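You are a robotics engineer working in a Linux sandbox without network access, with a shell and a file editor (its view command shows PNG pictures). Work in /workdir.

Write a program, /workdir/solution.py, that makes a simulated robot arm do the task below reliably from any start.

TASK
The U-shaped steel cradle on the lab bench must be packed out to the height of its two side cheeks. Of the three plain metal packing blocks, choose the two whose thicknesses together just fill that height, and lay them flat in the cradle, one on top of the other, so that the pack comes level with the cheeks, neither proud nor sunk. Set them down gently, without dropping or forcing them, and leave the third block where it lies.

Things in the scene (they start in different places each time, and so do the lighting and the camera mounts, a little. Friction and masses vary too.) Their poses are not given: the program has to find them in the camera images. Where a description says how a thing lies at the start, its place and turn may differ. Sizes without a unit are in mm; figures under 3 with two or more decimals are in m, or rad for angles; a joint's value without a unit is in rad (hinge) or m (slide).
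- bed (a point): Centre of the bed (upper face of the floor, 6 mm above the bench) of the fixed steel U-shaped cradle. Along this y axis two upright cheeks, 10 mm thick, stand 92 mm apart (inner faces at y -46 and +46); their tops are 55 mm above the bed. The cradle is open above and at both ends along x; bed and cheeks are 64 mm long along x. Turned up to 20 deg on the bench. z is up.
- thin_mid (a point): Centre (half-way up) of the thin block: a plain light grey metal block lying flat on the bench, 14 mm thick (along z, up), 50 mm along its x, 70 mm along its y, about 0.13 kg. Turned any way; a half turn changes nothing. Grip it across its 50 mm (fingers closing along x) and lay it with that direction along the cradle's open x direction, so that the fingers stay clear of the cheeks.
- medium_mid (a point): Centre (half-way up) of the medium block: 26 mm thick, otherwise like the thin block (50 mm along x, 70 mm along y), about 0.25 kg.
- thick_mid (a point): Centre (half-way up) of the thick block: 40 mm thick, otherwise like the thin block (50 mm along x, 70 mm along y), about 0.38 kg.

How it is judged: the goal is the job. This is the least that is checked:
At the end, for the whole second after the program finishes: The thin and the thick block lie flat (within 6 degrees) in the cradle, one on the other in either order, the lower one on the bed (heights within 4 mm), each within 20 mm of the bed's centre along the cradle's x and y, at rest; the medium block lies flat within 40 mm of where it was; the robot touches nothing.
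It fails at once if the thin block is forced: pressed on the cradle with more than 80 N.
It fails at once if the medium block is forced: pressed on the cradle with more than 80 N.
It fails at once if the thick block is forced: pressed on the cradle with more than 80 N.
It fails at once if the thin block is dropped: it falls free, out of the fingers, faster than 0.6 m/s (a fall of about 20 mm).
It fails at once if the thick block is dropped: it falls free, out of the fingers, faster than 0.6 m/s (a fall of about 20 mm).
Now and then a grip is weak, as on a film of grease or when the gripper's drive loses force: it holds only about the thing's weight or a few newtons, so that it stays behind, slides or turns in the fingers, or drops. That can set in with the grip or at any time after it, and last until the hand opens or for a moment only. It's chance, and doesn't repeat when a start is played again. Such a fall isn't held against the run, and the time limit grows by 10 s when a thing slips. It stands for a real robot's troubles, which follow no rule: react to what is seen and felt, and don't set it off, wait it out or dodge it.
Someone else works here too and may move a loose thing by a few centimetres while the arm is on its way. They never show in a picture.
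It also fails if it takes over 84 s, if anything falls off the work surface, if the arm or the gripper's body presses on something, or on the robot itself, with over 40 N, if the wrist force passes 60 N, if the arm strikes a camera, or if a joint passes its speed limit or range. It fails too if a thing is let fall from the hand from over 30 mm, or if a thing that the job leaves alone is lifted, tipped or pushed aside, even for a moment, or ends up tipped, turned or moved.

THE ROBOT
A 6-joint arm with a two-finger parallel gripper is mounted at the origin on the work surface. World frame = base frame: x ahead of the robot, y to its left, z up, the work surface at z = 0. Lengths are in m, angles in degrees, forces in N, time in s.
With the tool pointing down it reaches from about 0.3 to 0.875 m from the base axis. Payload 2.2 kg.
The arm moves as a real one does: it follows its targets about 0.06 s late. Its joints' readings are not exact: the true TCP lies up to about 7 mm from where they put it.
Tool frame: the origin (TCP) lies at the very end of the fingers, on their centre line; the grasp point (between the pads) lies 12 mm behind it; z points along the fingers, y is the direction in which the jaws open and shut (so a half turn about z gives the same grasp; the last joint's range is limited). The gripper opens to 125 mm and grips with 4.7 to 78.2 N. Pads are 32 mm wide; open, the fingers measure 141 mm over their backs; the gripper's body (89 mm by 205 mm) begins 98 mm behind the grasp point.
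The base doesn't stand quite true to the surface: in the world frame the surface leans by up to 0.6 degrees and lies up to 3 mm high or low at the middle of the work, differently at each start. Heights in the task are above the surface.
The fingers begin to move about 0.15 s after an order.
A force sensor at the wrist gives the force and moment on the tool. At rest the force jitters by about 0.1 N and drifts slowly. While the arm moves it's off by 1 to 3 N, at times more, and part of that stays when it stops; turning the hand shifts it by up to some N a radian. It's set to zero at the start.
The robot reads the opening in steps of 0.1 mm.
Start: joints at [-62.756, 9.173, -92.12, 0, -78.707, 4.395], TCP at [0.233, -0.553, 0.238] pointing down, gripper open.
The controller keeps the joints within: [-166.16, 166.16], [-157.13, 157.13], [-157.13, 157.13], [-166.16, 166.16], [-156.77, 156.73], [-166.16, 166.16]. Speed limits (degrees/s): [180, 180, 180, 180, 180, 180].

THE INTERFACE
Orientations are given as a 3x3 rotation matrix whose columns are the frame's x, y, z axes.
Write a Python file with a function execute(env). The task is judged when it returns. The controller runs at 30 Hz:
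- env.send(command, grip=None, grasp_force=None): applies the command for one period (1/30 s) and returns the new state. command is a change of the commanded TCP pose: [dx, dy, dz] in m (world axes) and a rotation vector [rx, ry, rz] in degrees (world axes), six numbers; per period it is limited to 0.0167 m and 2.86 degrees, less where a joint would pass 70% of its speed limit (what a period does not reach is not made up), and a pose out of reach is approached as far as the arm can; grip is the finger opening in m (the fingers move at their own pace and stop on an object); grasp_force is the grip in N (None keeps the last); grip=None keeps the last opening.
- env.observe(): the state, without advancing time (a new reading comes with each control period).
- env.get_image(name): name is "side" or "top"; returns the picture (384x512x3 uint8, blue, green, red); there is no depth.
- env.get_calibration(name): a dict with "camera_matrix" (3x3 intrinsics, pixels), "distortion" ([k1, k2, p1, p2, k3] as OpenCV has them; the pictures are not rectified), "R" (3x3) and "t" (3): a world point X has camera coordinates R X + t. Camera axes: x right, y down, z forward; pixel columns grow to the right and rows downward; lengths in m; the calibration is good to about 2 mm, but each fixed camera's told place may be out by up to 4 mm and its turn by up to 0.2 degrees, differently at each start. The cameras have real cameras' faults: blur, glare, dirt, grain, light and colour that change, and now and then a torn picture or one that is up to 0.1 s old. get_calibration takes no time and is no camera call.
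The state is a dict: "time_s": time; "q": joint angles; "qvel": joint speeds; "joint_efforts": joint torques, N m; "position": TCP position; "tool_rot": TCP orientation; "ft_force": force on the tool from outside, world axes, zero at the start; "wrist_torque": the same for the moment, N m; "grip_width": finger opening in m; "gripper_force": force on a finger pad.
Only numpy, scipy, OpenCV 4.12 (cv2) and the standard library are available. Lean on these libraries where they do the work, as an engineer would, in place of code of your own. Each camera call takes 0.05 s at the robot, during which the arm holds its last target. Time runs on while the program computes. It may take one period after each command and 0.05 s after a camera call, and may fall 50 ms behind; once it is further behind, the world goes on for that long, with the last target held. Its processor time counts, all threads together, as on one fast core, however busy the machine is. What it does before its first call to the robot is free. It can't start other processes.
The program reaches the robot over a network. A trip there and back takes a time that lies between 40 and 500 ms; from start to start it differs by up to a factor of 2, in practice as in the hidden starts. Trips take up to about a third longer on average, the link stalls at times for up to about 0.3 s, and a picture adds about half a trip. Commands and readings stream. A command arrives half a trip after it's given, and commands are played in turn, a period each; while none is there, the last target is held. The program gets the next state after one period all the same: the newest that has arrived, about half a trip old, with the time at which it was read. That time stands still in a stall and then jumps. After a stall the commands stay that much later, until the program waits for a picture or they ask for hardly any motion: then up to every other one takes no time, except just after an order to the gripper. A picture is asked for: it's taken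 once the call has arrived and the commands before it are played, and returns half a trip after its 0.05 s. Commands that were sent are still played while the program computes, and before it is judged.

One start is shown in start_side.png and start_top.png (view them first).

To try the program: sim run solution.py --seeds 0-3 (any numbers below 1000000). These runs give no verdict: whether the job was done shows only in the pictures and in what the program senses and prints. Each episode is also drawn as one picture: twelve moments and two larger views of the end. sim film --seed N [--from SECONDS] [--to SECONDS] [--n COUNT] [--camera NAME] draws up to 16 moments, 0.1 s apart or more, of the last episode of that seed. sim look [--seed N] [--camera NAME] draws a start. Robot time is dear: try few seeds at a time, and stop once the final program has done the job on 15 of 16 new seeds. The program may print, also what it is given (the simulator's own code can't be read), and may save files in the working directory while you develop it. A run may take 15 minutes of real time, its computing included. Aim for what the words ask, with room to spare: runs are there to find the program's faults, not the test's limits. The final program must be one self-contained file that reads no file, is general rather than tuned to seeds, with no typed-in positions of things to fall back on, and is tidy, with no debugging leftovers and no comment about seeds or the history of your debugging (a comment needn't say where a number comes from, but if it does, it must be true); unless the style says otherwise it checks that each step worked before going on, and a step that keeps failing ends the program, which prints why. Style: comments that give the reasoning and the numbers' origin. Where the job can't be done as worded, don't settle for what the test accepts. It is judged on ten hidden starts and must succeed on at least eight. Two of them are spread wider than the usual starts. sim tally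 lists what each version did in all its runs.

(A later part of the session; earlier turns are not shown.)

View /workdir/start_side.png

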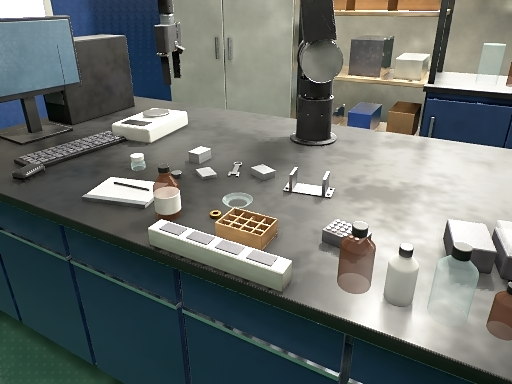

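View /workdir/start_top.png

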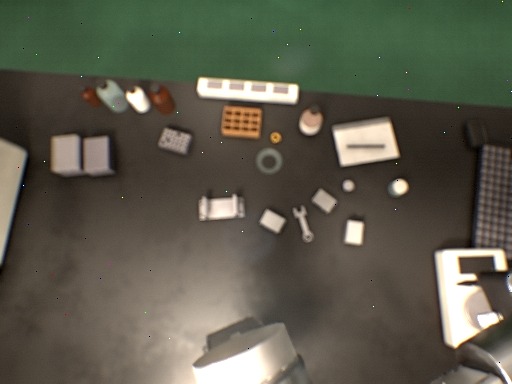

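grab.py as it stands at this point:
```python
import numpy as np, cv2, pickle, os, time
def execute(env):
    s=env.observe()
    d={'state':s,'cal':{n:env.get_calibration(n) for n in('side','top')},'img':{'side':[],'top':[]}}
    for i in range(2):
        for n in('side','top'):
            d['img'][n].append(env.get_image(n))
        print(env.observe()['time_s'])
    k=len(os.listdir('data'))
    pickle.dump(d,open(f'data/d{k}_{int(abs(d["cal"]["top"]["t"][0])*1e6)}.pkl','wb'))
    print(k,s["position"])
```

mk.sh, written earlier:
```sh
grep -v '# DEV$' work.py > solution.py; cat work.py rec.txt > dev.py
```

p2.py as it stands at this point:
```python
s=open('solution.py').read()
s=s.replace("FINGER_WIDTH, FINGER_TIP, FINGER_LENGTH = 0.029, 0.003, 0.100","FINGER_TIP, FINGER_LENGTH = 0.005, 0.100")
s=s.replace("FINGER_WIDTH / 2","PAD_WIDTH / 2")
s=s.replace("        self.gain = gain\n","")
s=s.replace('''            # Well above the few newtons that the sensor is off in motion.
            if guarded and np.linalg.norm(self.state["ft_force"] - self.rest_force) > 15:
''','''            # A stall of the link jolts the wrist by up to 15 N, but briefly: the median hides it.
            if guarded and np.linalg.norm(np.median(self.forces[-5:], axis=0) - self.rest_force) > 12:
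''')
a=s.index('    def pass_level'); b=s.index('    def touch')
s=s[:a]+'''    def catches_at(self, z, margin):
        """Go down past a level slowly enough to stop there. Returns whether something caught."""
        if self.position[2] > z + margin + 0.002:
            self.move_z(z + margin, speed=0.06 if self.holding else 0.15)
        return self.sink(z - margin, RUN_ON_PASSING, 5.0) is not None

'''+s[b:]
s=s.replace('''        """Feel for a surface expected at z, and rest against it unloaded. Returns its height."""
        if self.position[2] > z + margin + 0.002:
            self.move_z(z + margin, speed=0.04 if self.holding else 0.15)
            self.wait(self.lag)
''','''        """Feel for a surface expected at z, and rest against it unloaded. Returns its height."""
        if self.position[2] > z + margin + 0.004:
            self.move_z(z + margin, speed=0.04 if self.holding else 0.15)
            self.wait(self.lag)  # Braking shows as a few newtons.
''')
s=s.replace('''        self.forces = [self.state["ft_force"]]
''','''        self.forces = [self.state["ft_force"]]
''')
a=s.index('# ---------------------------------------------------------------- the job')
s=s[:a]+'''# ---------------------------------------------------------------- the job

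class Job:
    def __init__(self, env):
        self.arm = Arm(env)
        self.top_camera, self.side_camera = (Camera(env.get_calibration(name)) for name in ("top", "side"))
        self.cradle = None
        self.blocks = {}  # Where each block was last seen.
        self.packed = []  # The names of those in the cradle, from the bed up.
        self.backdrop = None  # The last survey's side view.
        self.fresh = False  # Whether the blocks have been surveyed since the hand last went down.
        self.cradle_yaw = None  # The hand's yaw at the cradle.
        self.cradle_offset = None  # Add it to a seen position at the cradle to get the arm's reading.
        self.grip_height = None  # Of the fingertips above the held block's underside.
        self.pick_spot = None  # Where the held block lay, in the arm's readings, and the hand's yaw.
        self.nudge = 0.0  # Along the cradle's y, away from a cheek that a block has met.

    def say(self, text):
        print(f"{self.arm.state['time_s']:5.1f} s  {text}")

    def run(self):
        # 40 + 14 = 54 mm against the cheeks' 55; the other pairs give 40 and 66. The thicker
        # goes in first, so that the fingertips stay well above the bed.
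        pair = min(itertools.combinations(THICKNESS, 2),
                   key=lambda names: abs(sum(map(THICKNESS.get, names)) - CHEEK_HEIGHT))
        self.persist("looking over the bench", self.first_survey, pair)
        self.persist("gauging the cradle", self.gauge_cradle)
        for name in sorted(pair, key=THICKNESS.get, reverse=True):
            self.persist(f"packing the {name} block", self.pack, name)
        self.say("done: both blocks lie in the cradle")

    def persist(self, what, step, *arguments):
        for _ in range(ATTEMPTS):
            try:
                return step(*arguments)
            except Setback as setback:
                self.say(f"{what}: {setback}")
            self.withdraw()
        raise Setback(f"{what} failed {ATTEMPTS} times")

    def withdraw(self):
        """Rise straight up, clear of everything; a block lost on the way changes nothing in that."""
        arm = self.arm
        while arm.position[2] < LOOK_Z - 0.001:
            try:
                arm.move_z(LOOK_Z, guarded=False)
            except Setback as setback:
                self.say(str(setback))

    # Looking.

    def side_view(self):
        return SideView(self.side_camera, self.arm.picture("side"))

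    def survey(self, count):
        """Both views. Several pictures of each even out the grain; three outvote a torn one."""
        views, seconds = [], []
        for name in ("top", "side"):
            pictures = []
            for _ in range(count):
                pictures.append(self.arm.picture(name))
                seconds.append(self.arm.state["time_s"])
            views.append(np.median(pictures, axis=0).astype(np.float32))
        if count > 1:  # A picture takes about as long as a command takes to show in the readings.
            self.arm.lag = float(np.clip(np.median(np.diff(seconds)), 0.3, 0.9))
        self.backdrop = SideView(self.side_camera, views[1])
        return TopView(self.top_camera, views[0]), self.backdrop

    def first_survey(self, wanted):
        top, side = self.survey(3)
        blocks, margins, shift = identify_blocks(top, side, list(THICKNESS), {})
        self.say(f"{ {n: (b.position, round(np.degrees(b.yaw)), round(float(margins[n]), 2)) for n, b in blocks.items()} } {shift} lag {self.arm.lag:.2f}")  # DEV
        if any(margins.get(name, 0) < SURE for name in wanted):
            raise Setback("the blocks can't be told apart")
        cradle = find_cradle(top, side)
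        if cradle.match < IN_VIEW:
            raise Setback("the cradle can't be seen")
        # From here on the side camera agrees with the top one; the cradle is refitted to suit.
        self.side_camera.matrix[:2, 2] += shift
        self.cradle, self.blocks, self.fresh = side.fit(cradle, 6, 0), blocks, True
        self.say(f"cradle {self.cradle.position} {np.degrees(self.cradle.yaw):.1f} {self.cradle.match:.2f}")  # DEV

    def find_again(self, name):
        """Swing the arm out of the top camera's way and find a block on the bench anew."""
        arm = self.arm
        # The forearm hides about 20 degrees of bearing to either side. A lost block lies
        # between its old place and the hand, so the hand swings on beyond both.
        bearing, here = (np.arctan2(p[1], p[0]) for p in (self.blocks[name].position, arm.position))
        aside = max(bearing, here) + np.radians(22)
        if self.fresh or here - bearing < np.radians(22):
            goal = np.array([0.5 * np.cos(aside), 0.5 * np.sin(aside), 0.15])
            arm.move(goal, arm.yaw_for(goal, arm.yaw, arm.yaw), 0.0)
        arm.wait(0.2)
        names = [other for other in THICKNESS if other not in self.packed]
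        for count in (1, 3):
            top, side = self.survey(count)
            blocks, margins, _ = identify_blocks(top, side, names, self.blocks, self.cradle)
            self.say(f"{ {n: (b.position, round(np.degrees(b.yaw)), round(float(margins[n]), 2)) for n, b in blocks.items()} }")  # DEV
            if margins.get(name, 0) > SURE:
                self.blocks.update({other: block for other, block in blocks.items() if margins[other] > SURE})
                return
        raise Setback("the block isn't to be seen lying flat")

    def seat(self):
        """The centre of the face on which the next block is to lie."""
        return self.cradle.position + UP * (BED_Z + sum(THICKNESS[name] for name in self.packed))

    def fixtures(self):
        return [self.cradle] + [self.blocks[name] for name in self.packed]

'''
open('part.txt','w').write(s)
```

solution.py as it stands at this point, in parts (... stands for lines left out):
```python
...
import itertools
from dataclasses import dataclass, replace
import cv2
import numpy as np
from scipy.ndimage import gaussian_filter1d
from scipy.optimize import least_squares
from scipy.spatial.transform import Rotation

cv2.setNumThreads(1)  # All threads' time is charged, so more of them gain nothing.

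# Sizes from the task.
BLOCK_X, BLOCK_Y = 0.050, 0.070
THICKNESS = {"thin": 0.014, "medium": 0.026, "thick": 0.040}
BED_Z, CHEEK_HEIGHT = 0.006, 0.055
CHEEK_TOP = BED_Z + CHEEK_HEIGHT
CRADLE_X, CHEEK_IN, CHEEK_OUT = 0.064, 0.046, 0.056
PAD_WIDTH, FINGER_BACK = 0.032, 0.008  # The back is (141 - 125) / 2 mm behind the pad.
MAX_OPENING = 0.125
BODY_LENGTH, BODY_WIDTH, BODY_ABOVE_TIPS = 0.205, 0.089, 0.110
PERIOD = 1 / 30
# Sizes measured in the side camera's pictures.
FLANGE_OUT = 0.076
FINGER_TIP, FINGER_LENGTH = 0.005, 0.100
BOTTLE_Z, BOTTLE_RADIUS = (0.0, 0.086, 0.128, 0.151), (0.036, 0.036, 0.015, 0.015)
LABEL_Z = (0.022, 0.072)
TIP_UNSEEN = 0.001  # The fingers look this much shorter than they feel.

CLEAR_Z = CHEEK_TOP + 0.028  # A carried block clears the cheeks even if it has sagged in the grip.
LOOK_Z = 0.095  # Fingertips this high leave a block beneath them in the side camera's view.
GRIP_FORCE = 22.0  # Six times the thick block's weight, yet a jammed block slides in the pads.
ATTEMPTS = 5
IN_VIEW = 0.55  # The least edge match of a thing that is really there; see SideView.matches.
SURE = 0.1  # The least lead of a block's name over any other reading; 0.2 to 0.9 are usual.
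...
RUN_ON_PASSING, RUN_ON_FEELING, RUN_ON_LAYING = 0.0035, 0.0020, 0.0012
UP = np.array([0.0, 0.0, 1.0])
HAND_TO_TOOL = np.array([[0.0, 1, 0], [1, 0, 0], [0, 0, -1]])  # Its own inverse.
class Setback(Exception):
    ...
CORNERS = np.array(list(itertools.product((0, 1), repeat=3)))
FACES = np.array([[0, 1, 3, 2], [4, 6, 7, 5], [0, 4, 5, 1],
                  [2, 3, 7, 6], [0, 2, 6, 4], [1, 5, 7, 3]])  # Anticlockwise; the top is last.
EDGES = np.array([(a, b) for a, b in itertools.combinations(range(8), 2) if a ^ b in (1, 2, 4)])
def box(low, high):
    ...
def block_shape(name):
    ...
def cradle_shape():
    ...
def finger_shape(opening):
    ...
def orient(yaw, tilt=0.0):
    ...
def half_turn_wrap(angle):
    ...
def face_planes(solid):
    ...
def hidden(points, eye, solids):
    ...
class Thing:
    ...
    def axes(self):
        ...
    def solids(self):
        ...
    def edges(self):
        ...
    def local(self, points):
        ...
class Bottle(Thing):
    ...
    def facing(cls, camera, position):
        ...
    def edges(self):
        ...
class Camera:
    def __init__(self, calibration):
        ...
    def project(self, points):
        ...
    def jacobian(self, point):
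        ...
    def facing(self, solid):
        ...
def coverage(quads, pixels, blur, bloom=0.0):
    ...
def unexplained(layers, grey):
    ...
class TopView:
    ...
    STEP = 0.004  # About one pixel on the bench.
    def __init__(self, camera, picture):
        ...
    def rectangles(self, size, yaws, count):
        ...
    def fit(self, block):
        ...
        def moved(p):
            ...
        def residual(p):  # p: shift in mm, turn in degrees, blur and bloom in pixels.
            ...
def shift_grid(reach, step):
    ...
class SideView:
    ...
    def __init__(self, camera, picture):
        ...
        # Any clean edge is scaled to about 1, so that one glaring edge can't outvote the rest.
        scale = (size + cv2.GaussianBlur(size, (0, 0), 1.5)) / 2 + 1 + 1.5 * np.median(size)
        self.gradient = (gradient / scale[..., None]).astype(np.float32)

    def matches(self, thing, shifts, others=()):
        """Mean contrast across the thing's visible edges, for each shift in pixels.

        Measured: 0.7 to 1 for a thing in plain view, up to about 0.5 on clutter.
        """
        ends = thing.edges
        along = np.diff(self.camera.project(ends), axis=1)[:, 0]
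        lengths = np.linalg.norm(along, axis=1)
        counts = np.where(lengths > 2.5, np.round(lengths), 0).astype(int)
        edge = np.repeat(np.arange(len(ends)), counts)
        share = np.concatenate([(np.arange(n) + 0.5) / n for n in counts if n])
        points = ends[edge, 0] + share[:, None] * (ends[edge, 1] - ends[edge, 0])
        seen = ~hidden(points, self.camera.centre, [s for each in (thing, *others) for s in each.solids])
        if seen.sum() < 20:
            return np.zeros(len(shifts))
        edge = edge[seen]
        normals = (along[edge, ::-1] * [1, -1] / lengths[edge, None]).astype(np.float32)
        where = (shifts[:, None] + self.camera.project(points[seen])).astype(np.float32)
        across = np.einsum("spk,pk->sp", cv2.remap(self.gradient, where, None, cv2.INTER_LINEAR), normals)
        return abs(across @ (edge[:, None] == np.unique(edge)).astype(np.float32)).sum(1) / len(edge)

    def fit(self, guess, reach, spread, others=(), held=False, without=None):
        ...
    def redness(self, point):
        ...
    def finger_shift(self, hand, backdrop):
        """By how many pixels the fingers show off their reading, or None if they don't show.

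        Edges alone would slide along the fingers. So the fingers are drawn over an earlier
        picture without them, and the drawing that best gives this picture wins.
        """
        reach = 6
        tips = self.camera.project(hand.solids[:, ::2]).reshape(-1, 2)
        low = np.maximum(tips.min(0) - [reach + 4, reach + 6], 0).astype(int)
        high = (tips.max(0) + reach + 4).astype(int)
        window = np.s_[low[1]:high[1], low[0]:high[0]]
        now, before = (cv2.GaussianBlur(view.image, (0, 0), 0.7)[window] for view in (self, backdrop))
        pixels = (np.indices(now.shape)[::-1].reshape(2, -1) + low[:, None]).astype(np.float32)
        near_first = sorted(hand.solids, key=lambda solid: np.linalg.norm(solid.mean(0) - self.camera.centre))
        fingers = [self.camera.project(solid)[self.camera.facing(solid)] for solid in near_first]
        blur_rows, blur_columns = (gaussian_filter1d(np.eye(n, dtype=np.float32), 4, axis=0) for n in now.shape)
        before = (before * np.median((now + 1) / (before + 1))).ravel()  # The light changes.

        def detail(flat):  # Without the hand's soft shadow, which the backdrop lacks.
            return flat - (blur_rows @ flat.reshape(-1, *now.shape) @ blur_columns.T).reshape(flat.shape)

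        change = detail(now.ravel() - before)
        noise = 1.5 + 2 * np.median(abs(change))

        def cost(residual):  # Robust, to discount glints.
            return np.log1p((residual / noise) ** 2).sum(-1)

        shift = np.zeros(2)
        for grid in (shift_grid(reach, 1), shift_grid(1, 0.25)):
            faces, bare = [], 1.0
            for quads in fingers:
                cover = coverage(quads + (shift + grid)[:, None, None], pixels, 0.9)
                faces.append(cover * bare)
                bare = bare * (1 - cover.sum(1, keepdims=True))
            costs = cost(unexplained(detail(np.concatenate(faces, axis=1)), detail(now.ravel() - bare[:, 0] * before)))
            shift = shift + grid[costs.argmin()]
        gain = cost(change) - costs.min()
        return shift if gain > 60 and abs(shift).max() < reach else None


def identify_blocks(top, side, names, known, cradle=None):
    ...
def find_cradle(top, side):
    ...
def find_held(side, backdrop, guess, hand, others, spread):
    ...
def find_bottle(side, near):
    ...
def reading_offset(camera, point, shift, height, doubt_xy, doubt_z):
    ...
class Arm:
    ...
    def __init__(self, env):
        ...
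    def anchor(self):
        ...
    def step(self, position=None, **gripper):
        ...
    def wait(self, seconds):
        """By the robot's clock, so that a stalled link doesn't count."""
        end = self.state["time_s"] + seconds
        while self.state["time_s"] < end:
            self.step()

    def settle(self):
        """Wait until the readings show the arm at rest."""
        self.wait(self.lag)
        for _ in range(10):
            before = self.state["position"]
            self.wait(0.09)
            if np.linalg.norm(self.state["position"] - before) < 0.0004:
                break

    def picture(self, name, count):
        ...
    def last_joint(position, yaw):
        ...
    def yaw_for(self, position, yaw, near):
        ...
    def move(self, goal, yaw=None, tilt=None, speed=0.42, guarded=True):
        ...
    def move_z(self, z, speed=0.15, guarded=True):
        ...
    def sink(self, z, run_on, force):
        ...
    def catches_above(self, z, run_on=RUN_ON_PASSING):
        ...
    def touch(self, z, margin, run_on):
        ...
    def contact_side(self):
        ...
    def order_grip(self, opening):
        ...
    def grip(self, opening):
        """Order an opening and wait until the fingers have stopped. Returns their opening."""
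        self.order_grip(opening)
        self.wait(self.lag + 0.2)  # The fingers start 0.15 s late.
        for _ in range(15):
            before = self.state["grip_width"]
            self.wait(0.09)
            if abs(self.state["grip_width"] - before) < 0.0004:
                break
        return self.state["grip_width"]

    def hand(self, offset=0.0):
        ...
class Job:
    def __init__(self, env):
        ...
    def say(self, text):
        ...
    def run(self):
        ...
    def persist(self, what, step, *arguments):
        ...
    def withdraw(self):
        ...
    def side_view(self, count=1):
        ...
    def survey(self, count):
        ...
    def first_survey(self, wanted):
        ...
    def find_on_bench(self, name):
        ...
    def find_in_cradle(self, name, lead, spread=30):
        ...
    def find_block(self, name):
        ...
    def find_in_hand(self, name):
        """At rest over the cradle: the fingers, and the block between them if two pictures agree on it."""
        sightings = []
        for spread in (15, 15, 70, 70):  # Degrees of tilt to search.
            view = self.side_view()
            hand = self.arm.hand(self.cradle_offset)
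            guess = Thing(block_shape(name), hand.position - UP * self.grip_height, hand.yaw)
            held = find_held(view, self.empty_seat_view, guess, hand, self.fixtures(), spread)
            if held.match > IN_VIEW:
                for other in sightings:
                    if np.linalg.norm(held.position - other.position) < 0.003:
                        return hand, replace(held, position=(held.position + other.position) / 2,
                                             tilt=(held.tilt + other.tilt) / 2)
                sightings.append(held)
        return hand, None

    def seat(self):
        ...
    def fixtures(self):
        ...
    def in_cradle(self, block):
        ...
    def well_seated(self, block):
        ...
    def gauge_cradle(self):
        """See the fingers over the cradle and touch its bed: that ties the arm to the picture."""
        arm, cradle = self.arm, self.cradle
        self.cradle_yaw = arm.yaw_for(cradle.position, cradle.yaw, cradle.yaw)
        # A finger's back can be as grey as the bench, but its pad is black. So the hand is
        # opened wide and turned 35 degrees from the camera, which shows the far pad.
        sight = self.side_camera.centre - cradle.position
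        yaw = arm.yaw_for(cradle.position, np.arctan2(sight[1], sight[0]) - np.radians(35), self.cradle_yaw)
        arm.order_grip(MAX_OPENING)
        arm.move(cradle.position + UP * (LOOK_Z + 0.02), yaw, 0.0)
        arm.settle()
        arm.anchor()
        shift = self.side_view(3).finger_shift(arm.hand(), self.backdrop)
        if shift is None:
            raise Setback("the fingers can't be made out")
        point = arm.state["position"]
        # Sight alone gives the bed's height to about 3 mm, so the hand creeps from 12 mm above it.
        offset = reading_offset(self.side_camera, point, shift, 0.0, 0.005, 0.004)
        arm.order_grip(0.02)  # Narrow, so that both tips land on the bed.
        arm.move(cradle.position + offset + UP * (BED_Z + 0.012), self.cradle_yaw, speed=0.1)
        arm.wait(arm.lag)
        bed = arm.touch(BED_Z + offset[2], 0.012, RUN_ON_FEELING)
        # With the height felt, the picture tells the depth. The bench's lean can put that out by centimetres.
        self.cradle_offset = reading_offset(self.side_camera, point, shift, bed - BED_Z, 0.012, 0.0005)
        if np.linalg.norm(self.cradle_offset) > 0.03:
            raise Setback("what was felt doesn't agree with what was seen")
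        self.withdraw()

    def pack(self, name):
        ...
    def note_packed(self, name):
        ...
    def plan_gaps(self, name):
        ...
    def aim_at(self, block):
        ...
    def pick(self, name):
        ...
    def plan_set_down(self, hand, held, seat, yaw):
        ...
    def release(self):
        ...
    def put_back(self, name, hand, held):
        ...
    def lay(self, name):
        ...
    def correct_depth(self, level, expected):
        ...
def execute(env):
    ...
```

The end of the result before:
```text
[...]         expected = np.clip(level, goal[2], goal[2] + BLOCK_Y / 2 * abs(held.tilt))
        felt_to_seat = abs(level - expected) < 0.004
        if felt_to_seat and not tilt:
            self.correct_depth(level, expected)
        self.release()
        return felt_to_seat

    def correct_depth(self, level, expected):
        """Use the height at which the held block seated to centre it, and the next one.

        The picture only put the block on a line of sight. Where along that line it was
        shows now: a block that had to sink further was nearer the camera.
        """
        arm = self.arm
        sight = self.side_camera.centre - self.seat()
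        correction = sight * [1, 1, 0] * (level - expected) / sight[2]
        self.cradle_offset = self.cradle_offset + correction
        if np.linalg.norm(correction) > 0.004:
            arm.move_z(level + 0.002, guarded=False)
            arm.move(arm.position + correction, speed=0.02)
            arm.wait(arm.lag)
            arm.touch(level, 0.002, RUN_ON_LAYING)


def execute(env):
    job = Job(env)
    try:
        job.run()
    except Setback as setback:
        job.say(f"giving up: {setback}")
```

```bash
cd /workdir; cat > p12.py <<'E'
s=open('work.py').read()
def rep(a,b):
    global s
    assert s.count(a)==1,a
    s=s.replace(a,b)
rep('''        """By the robot's clock, so that a stalled link doesn't count."""
''','''        """Hold still until the readings are that much newer."""
''')
rep('''        """Wait until the readings show the arm at rest."""''','''        """Wait until the readings show the arm at rest at its goal, not just held up by a stall."""''')
rep('''            if np.linalg.norm(self.state["position"] - before) < 0.0004:
''','''            now = self.state["position"]
            if np.linalg.norm(now - before) < 0.0004 and np.linalg.norm(now - self.position) < 0.004:
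''')
rep('''        self.order_grip(opening)
        self.wait(self.lag + 0.2)  # The fingers start 0.15 s late.
        for _ in range(15):
            before = self.state["grip_width"]
            self.wait(0.09)
            if abs(self.state["grip_width"] - before) < 0.0004:
                break
''','''        start = self.state["grip_width"]
        self.order_grip(opening)
        self.wait(self.lag + 0.2)  # The fingers start 0.15 s late, and later still after a stall.
        for _ in range(15):
            before = self.state["grip_width"]
            self.wait(0.09)
            if abs(before - start) > 0.002 and abs(self.state["grip_width"] - before) < 0.0004:
                break
''')
rep('''            if held.match > IN_VIEW:
                for other''','''            # A faint match will do if it finds the block just where it was gripped.
            as_meant = np.linalg.norm(held.position - guess.position) < 0.008 and abs(held.tilt) < np.radians(6)
            if held.match > IN_VIEW - (0.15 if as_meant else 0):
                for other''')
rep("Measured: 0.7 to 1 for","Measured: 0.6 to 1 for")
rep("but its pad is black","but its pad is darker")
rep('''            costs = cost(unexplained(detail(np.concatenate(faces, axis=1)), detail(now.ravel() - bare[:, 0] * before)))
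''','''            uncovered = now.ravel() - bare[:, 0] * before
            costs = cost(unexplained(detail(np.concatenate(faces, axis=1)), detail(uncovered)))
''')
rep('''        gain = cost(change) - costs.min()
''','''        gain = cost(change) - costs.min()  # Fingers that are really there gain some hundreds.
''')
rep("Well above","Well above") if "Well above" in s else None
rep("CHEEK_TOP = BED_Z","CHEEK_TOP = BED_Z")
rep("0.205, 0.089, 0.110\n","0.205, 0.089, 0.098 + 0.012\n")
rep("PERIOD = 1 / 30\n# Sizes","PERIOD = 1 / 30\n\n# Sizes")
open('work.py','w').write(s)
E
python3 p12.py; sh mk.sh; grep -n -i -e DEV -e seed -e 'print(' solution.py; awk 'length>120' solution.py; sed -n '555,705p' solution.py; sim run solution.py --seeds 100-103
```

```text
44:IN_VIEW = 0.55  # The least edge match of a thing that is really there; see SideView.matches.
275:class SideView:
454:    weighing them against the expected offset (0, 0, height) with its standard deviations.
637:        print(f"{self.arm.state['time_s']:5.1f} s  {text}")
672:        return SideView(self.side_camera, self.arm.picture("side", count))
            # A stall of the link jolts the wrist by up to 15 N, but briefly: the median hides it.
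            if guarded and np.linalg.norm(np.median(self.forces[-5:], axis=0) - self.rest_force) > 12:
                raise Setback("the hand met something on its way")

    def move_z(self, z, speed=0.15, guarded=True):
        self.move([*self.position[:2], z], speed=speed, guarded=guarded)

    def sink(self, z, run_on, force):
        """Go down slowly to z. Returns the height at which `force` was met, or None."""
        while self.position[2] > z:
            # While the link is stalled nothing would be felt, so the hand doesn't go on.
            self.step(self.position - UP * (run_on / self.lag * PERIOD if self.stale < 2 else 0))
            if self.state["ft_force"][2] - self.rest_force[2] > force:
                return self.state["position"][2]
        return None

    def catches_above(self, z, run_on=RUN_ON_PASSING):
        """Sink until the readings show the hand to be below z. Returns whether something caught."""
        return self.sink(z - run_on, run_on, 5.0) is not None

    def touch(self, z, margin, run_on):
        """Feel for a surface expected at z, and rest against it unloaded. Returns its height."""
        if self.position[2] > z + margin + 0.004:
            self.move_z(z + margin, speed=0.04 if self.holding else 0.15)
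            self.wait(self.lag)  # Braking shows as a few newtons.
        height = self.sink(z - 0.035, run_on, 2.5)
        if height is None:
            raise Setback("nothing was felt where a surface should be")
        self.step(np.array([*self.position[:2], height]))
        return height

    def contact_side(self):
        """+1 or -1: on which side of the fingertips, along the hand's y, something pushes up."""
        force = self.state["ft_force"] - self.rest_force
        # The sensor's origin is about 0.3 m above the fingertips (from a touch on the bench).
        torque = self.state["wrist_torque"] - self.rest_torque + np.cross(0.3 * UP, force)
        return np.sign(torque @ orient(self.yaw)[:, 0])

    def order_grip(self, opening):
        self.holding = False
        self.step(grip=opening, grasp_force=GRIP_FORCE)

    def grip(self, opening):
        """Order an opening and wait until the fingers have stopped. Returns their opening."""
        start = self.state["grip_width"]
        self.order_grip(opening)
        self.wait(self.lag + 0.2)  # The fingers start 0.15 s late, and later still after a stall.
        for _ in range(15):
            before = self.state["grip_width"]
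            self.wait(0.09)
            if abs(before - start) > 0.002 and abs(self.state["grip_width"] - before) < 0.0004:
                break
        return self.state["grip_width"]

    def hand(self, offset=0.0):
        """The fingers where the cameras should see them."""
        axes = self.state["tool_rot"] @ HAND_TO_TOOL
        yaw, _, tilt = Rotation.from_matrix(axes).as_euler("ZYX")
        return Thing(finger_shape(self.state["grip_width"]), self.state["position"] - offset, yaw, tilt)


# ---------------------------------------------------------------- the job

class Job:
    def __init__(self, env):
        self.arm = Arm(env)
        self.top_camera, self.side_camera = (Camera(env.get_calibration(name)) for name in ("top", "side"))
        self.cradle = None
        self.blocks = {}  # Where each block was last seen.
        self.packed = []  # The names of those in the cradle, from the bed up.
        self.backdrop = None  # The last survey's side view.
        self.fresh = False  # Whether the first survey still holds.
        self.carried = False  # Whether the block in hand or sought has been carried since it was seen.
        self.seat_view = self.empty_seat_view = None  # The cradle as last seen, and without that block.
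        self.doubted = None  # Where a block last seemed to have been moved from.
        self.cradle_yaw = None  # The hand's yaw at the cradle.
        self.cradle_offset = None  # Add it to a seen position at the cradle to get the arm's reading.
        self.grip_height = None  # Of the fingertips above the held block's underside.
        self.pick_spot = None  # Where the held block lay, in the arm's readings, and the hand's yaw.
        self.nudge = 0.0  # Along the cradle's y, away from a cheek that a block has met.

    def say(self, text):
        print(f"{self.arm.state['time_s']:5.1f} s  {text}")

    def run(self):
        # 40 + 14 = 54 mm against the cheeks' 55; the other pairs give 40 and 66. The thicker
        # goes in first, so that the fingertips stay well above the bed.
        pair = min(itertools.combinations(THICKNESS, 2),
                   key=lambda names: abs(sum(map(THICKNESS.get, names)) - CHEEK_HEIGHT))
        self.persist("looking over the bench", self.first_survey, pair)
        self.persist("gauging the cradle", self.gauge_cradle)
        for name in sorted(pair, key=THICKNESS.get, reverse=True):
            self.persist(f"packing the {name} block", self.pack, name)
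        self.say("done: both blocks lie in the cradle")

    def persist(self, what, step, *arguments):
        for _ in range(ATTEMPTS):
            try:
                return step(*arguments)
            except Setback as setback:
                self.say(f"{what}: {setback}")
            self.withdraw()
        raise Setback(f"{what} failed {ATTEMPTS} times")

    def withdraw(self):
        """Rise straight up, clear of everything; a block lost on the way changes nothing in that."""
        arm = self.arm
        z = LOOK_Z + (0.02 if arm.holding else 0)
        while arm.position[2] < z - 0.001:
            try:
                arm.move_z(z, speed=0.15 if arm.holding else 0.2, guarded=False)
            except Setback as setback:
                self.say(str(setback))

    # Looking.

    def side_view(self, count=1):
        return SideView(self.side_camera, self.arm.picture("side", count))

    def survey(self, count):
        top = TopView(self.top_camera, self.arm.picture("top", count))
        self.backdrop = self.side_view(count)
        return top, self.backdrop

    def first_survey(self, wanted):
        top, side = self.survey(3)
        blocks, margins, shift = identify_blocks(top, side, list(THICKNESS), {})
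        if any(margins.get(name, 0) < SURE for name in wanted):
            raise Setback("the blocks can't be told apart")
        cradle = find_cradle(top, side)
        if cradle.match < 0.48:  # Steel mirrors the bench: as little as 0.57 has been measured.
            raise Setback("the cradle can't be seen")
        # From here on the side camera agrees with the top one; the cradle is refitted to suit.
        self.side_camera.matrix[:2, 2] += shift
        self.cradle, self.blocks = side.fit(cradle, 6, 0), blocks
        self.empty_seat_view, self.fresh = side, True

    def find_on_bench(self, name):
        """With the arm out of the top camera's way: the block if it lies on the bench, else None."""
        arm = self.arm
        # The forearm hides up to 22 degrees of bearing to either side. A block that was lost
        # lies between its old place and the hand, so the hand swings on beyond both.
        bearing, here = (np.arctan2(p[1], p[0]) for p in (self.blocks[name].position, arm.position))
        if self.carried or here - bearing < np.radians(22):
            aside = max(bearing, here) + np.radians(22)
            aside = min(aside, np.radians(55))  # Already clear of the whole work area.
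            goal = np.array([0.5 * np.cos(aside), 0.5 * np.sin(aside), 0.15])
            arm.move(goal, arm.yaw_for(goal, arm.yaw, arm.yaw), 0.0)
            arm.wait(0.2)
        names = [other for other in THICKNESS if other not in self.packed]
        for count in (2, 3):
seed 100: ran (69.38 s, 1.98 s of it while the program computed)
  peaks (forces smoothed over 0.04 s; joint_speed as a share of its limit): {'wrist_N': 13.95, 'joint_speed': 0.32}
  printed:
     32.0 s  the thick block is in the cradle
     44.8 s  packing the thin block: the block slipped out of the fingers
     68.0 s  the thin block is in the cradle
     68.0 s  done: both blocks lie in the cradle
seed 101: ran (52.15 s, 1.62 s of it while the program computed)
  peaks (forces smoothed over 0.04 s; joint_speed as a share of its limit): {'wrist_N': 16.85, 'joint_speed': 0.35}
  printed:
     30.1 s  the thick block is in the cradle
     50.8 s  the thin block is in the cradle
     50.8 s  done: both blocks lie in the cradle
seed 102: ran (57.85 s, 1.67 s of it while the program computed)
  peaks (forces smoothed over 0.04 s; joint_speed as a share of its limit): {'wrist_N': 15.68, 'joint_speed': 0.32}; upsets: ['thin was moved 26 mm at 15.2 s']
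  printed:
     32.5 s  the thick block is in the cradle
     56.4 s  the thin block is in the cradle
     56.4 s  done: both blocks lie in the cradle
seed 103: ran (54.99 s, 1.76 s of it while the program computed)
  peaks (forces smoothed over 0.04 s; joint_speed as a share of its limit): {'wrist_N': 17.86, 'joint_speed': 0.35}; upsets: ['thin was moved 18 mm at 3.8 s']
  printed:
     30.7 s  the thick block is in the cradle
     53.6 s  the thin block is in the cradle
     53.6 s  done: both blocks lie in the cradle
seed 100 drawn, picture: /workdir/pics/film_42_100.png
seed 101 drawn, picture: /workdir/pics/film_42_101.png
seed 102 drawn, picture: /workdir/pics/film_42_102.png
seed 103 drawn, picture: /workdir/pics/film_42_103.png
4 run
```

```bash
cd /workdir; cat > ends.py <<'E'
import sys,glob,cv2,numpy as np,os
ims=[]
for s in sys.argv[1:]:
    f=max(glob.glob(f'pics/film_*_{s}.png'),key=os.path.getmtime); i=cv2.imread(f)
    c=cv2.resize(i[825:985,730:1090],None,fx=2.5,fy=2.5,interpolation=cv2.INTER_CUBIC); c=(255*(c/255.)**.75).astype('u1')
    cv2.putText(c,s,(5,25),0,.9,(0,255,255),2); ims.append(c)
cv2.imwrite('v.png',np.vstack([np.hstack(ims[k:k+2]) for k in range(0,len(ims),2)]))
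E
sim run solution.py --seeds 104-107 | grep -v -e drawn -e printed; python3 ends.py 100 101 102 103 104 105 106 107
```

View /workdir/v.png

```text
seed 104: stopped at 84.00 s: out of time (84.0 s, 3.91 s of it while the program computed)
  peaks (forces smoothed over 0.04 s; joint_speed as a share of its limit): {'wrist_N': 14.01, 'joint_speed': 0.58}
     35.6 s  packing the thick block: the block sat badly in the fingers and was put back
     61.6 s  packing the thick block: the block sat badly in the fingers and was put back
     81.9 s  the thick block is in the cradle
seed 105: ran (67.73 s, 2.62 s of it while the program computed)
  peaks (forces smoothed over 0.04 s; joint_speed as a share of its limit): {'wrist_N': 28.55, 'joint_speed': 0.51}; upsets: ['thin was moved 29 mm at 8.3 s']
     28.0 s  packing the thick block: the hand met something on its way
     36.4 s  the thick block is in the cradle
     52.8 s  packing the thin block: the block came down on a cheek
     57.1 s  packing the thin block: the block came down on a cheek
     66.3 s  the thin block is in the cradle
     66.3 s  done: both blocks lie in the cradle
seed 106: ran (48.87 s, 1.78 s of it while the program computed)
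  peaks (forces smoothed over 0.04 s; joint_speed as a share of its limit): {'wrist_N': 13.15, 'joint_speed': 0.56}
     27.2 s  the thick block is in the cradle
     47.5 s  the thin block is in the cradle
     47.5 s  done: both blocks lie in the cradle
seed 107: ran (49.97 s, 1.55 s of it while the program computed)
  peaks (forces smoothed over 0.04 s; joint_speed as a share of its limit): {'wrist_N': 20.61, 'joint_speed': 0.33}
     28.9 s  the thick block is in the cradle
     48.6 s  the thin block is in the cradle
     48.6 s  done: both blocks lie in the cradle
4 run
```

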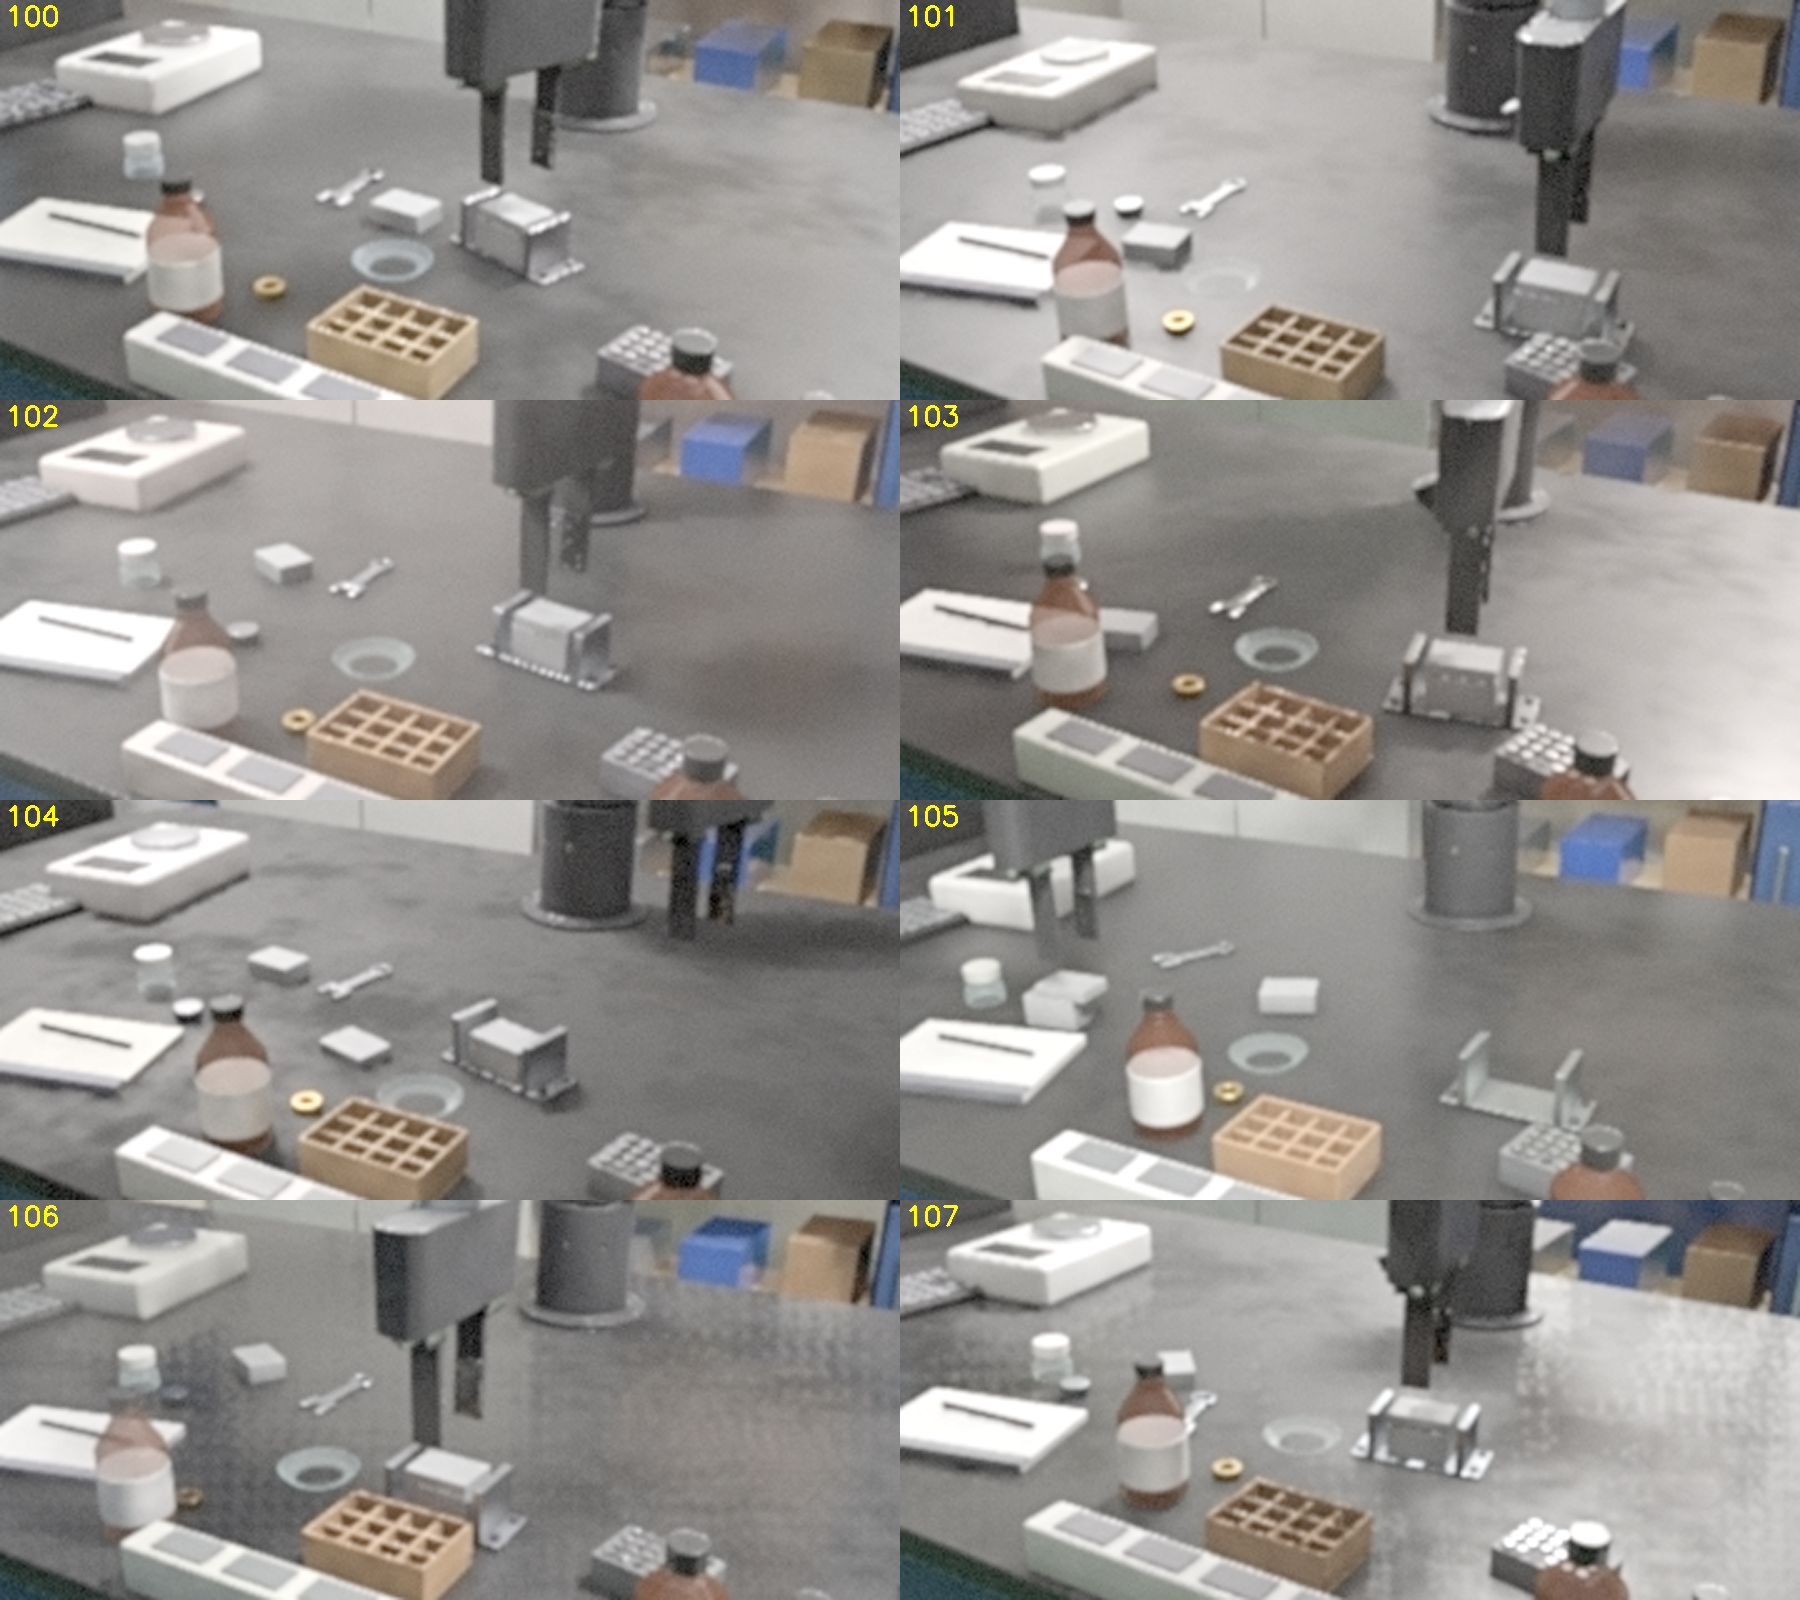

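```bash
cd /workdir; cat > stop.txt <<'E'

def _pb(self,*a): raise SystemError('stop')
Job.put_back=_pb
E
cat dev.py stop.txt > i3.py; sim run i3.py --seeds 104 | grep -v -e '^ *File' -e '\^'; sed -i 's/range(2)/range(3)/' grab.py; sim run grab.py --seeds 105 | tail -3; ls -t data | head -1
```

```text
seed 104: stopped at 23.15 s: the program stopped with an error, or used up its computing time (23.15 s, 1.43 s of it while the program computed)
  peaks (forces smoothed over 0.04 s; joint_speed as a share of its limit): {'wrist_N': 11.41, 'joint_speed': 0.58}
  printed:
    Traceback (most recent call last):
    SystemError: stop
    key 3708
      2.0 s  {'thin': (array([ 0.588, -0.033,  0.   ]), 166, 0.43), 'medium': (array([ 0.446, -0.254,  0.   ]), -6, 0.43), 'thick': (array([ 0.412, -0.062,  0.   ]), 35, 0.44)} [ 0.5 -1. ] lag 0.34
      2.0 s  cradle [0.541 0.14  0.   ] -14.0 0.71
       fingers [ 0. -2.] 825 24.7
     11.4 s    offset [ 2.585  1.447 -4.557] -> [ 5.056  2.64  -3.711]
     12.1 s    gaps [14. 14.] True
       fingers [ 0.25 -1.5 ] 461 28.9
     14.4 s    hover 0.76 0.68 [-5.53  -3.353  0.   ] -3.0
     21.2 s    held [-0.     3.367 -9.606] tilt -7.0 match 0.47
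     21.8 s    held [ -0.      3.399 -10.389] tilt -7.0 match 0.50
     22.3 s    held [ 0.     3.364 -9.61 ] tilt -7.0 match 0.49
     23.1 s    held [-0.     3.364 -9.61 ] tilt -7.0 match 0.49
seed 104 drawn, picture: /workdir/pics/film_47_104.png
1 run
    1.9833
    14 [ 0.23344652 -0.55170607  0.23449426]
1 run
d14_32748.pkl
```

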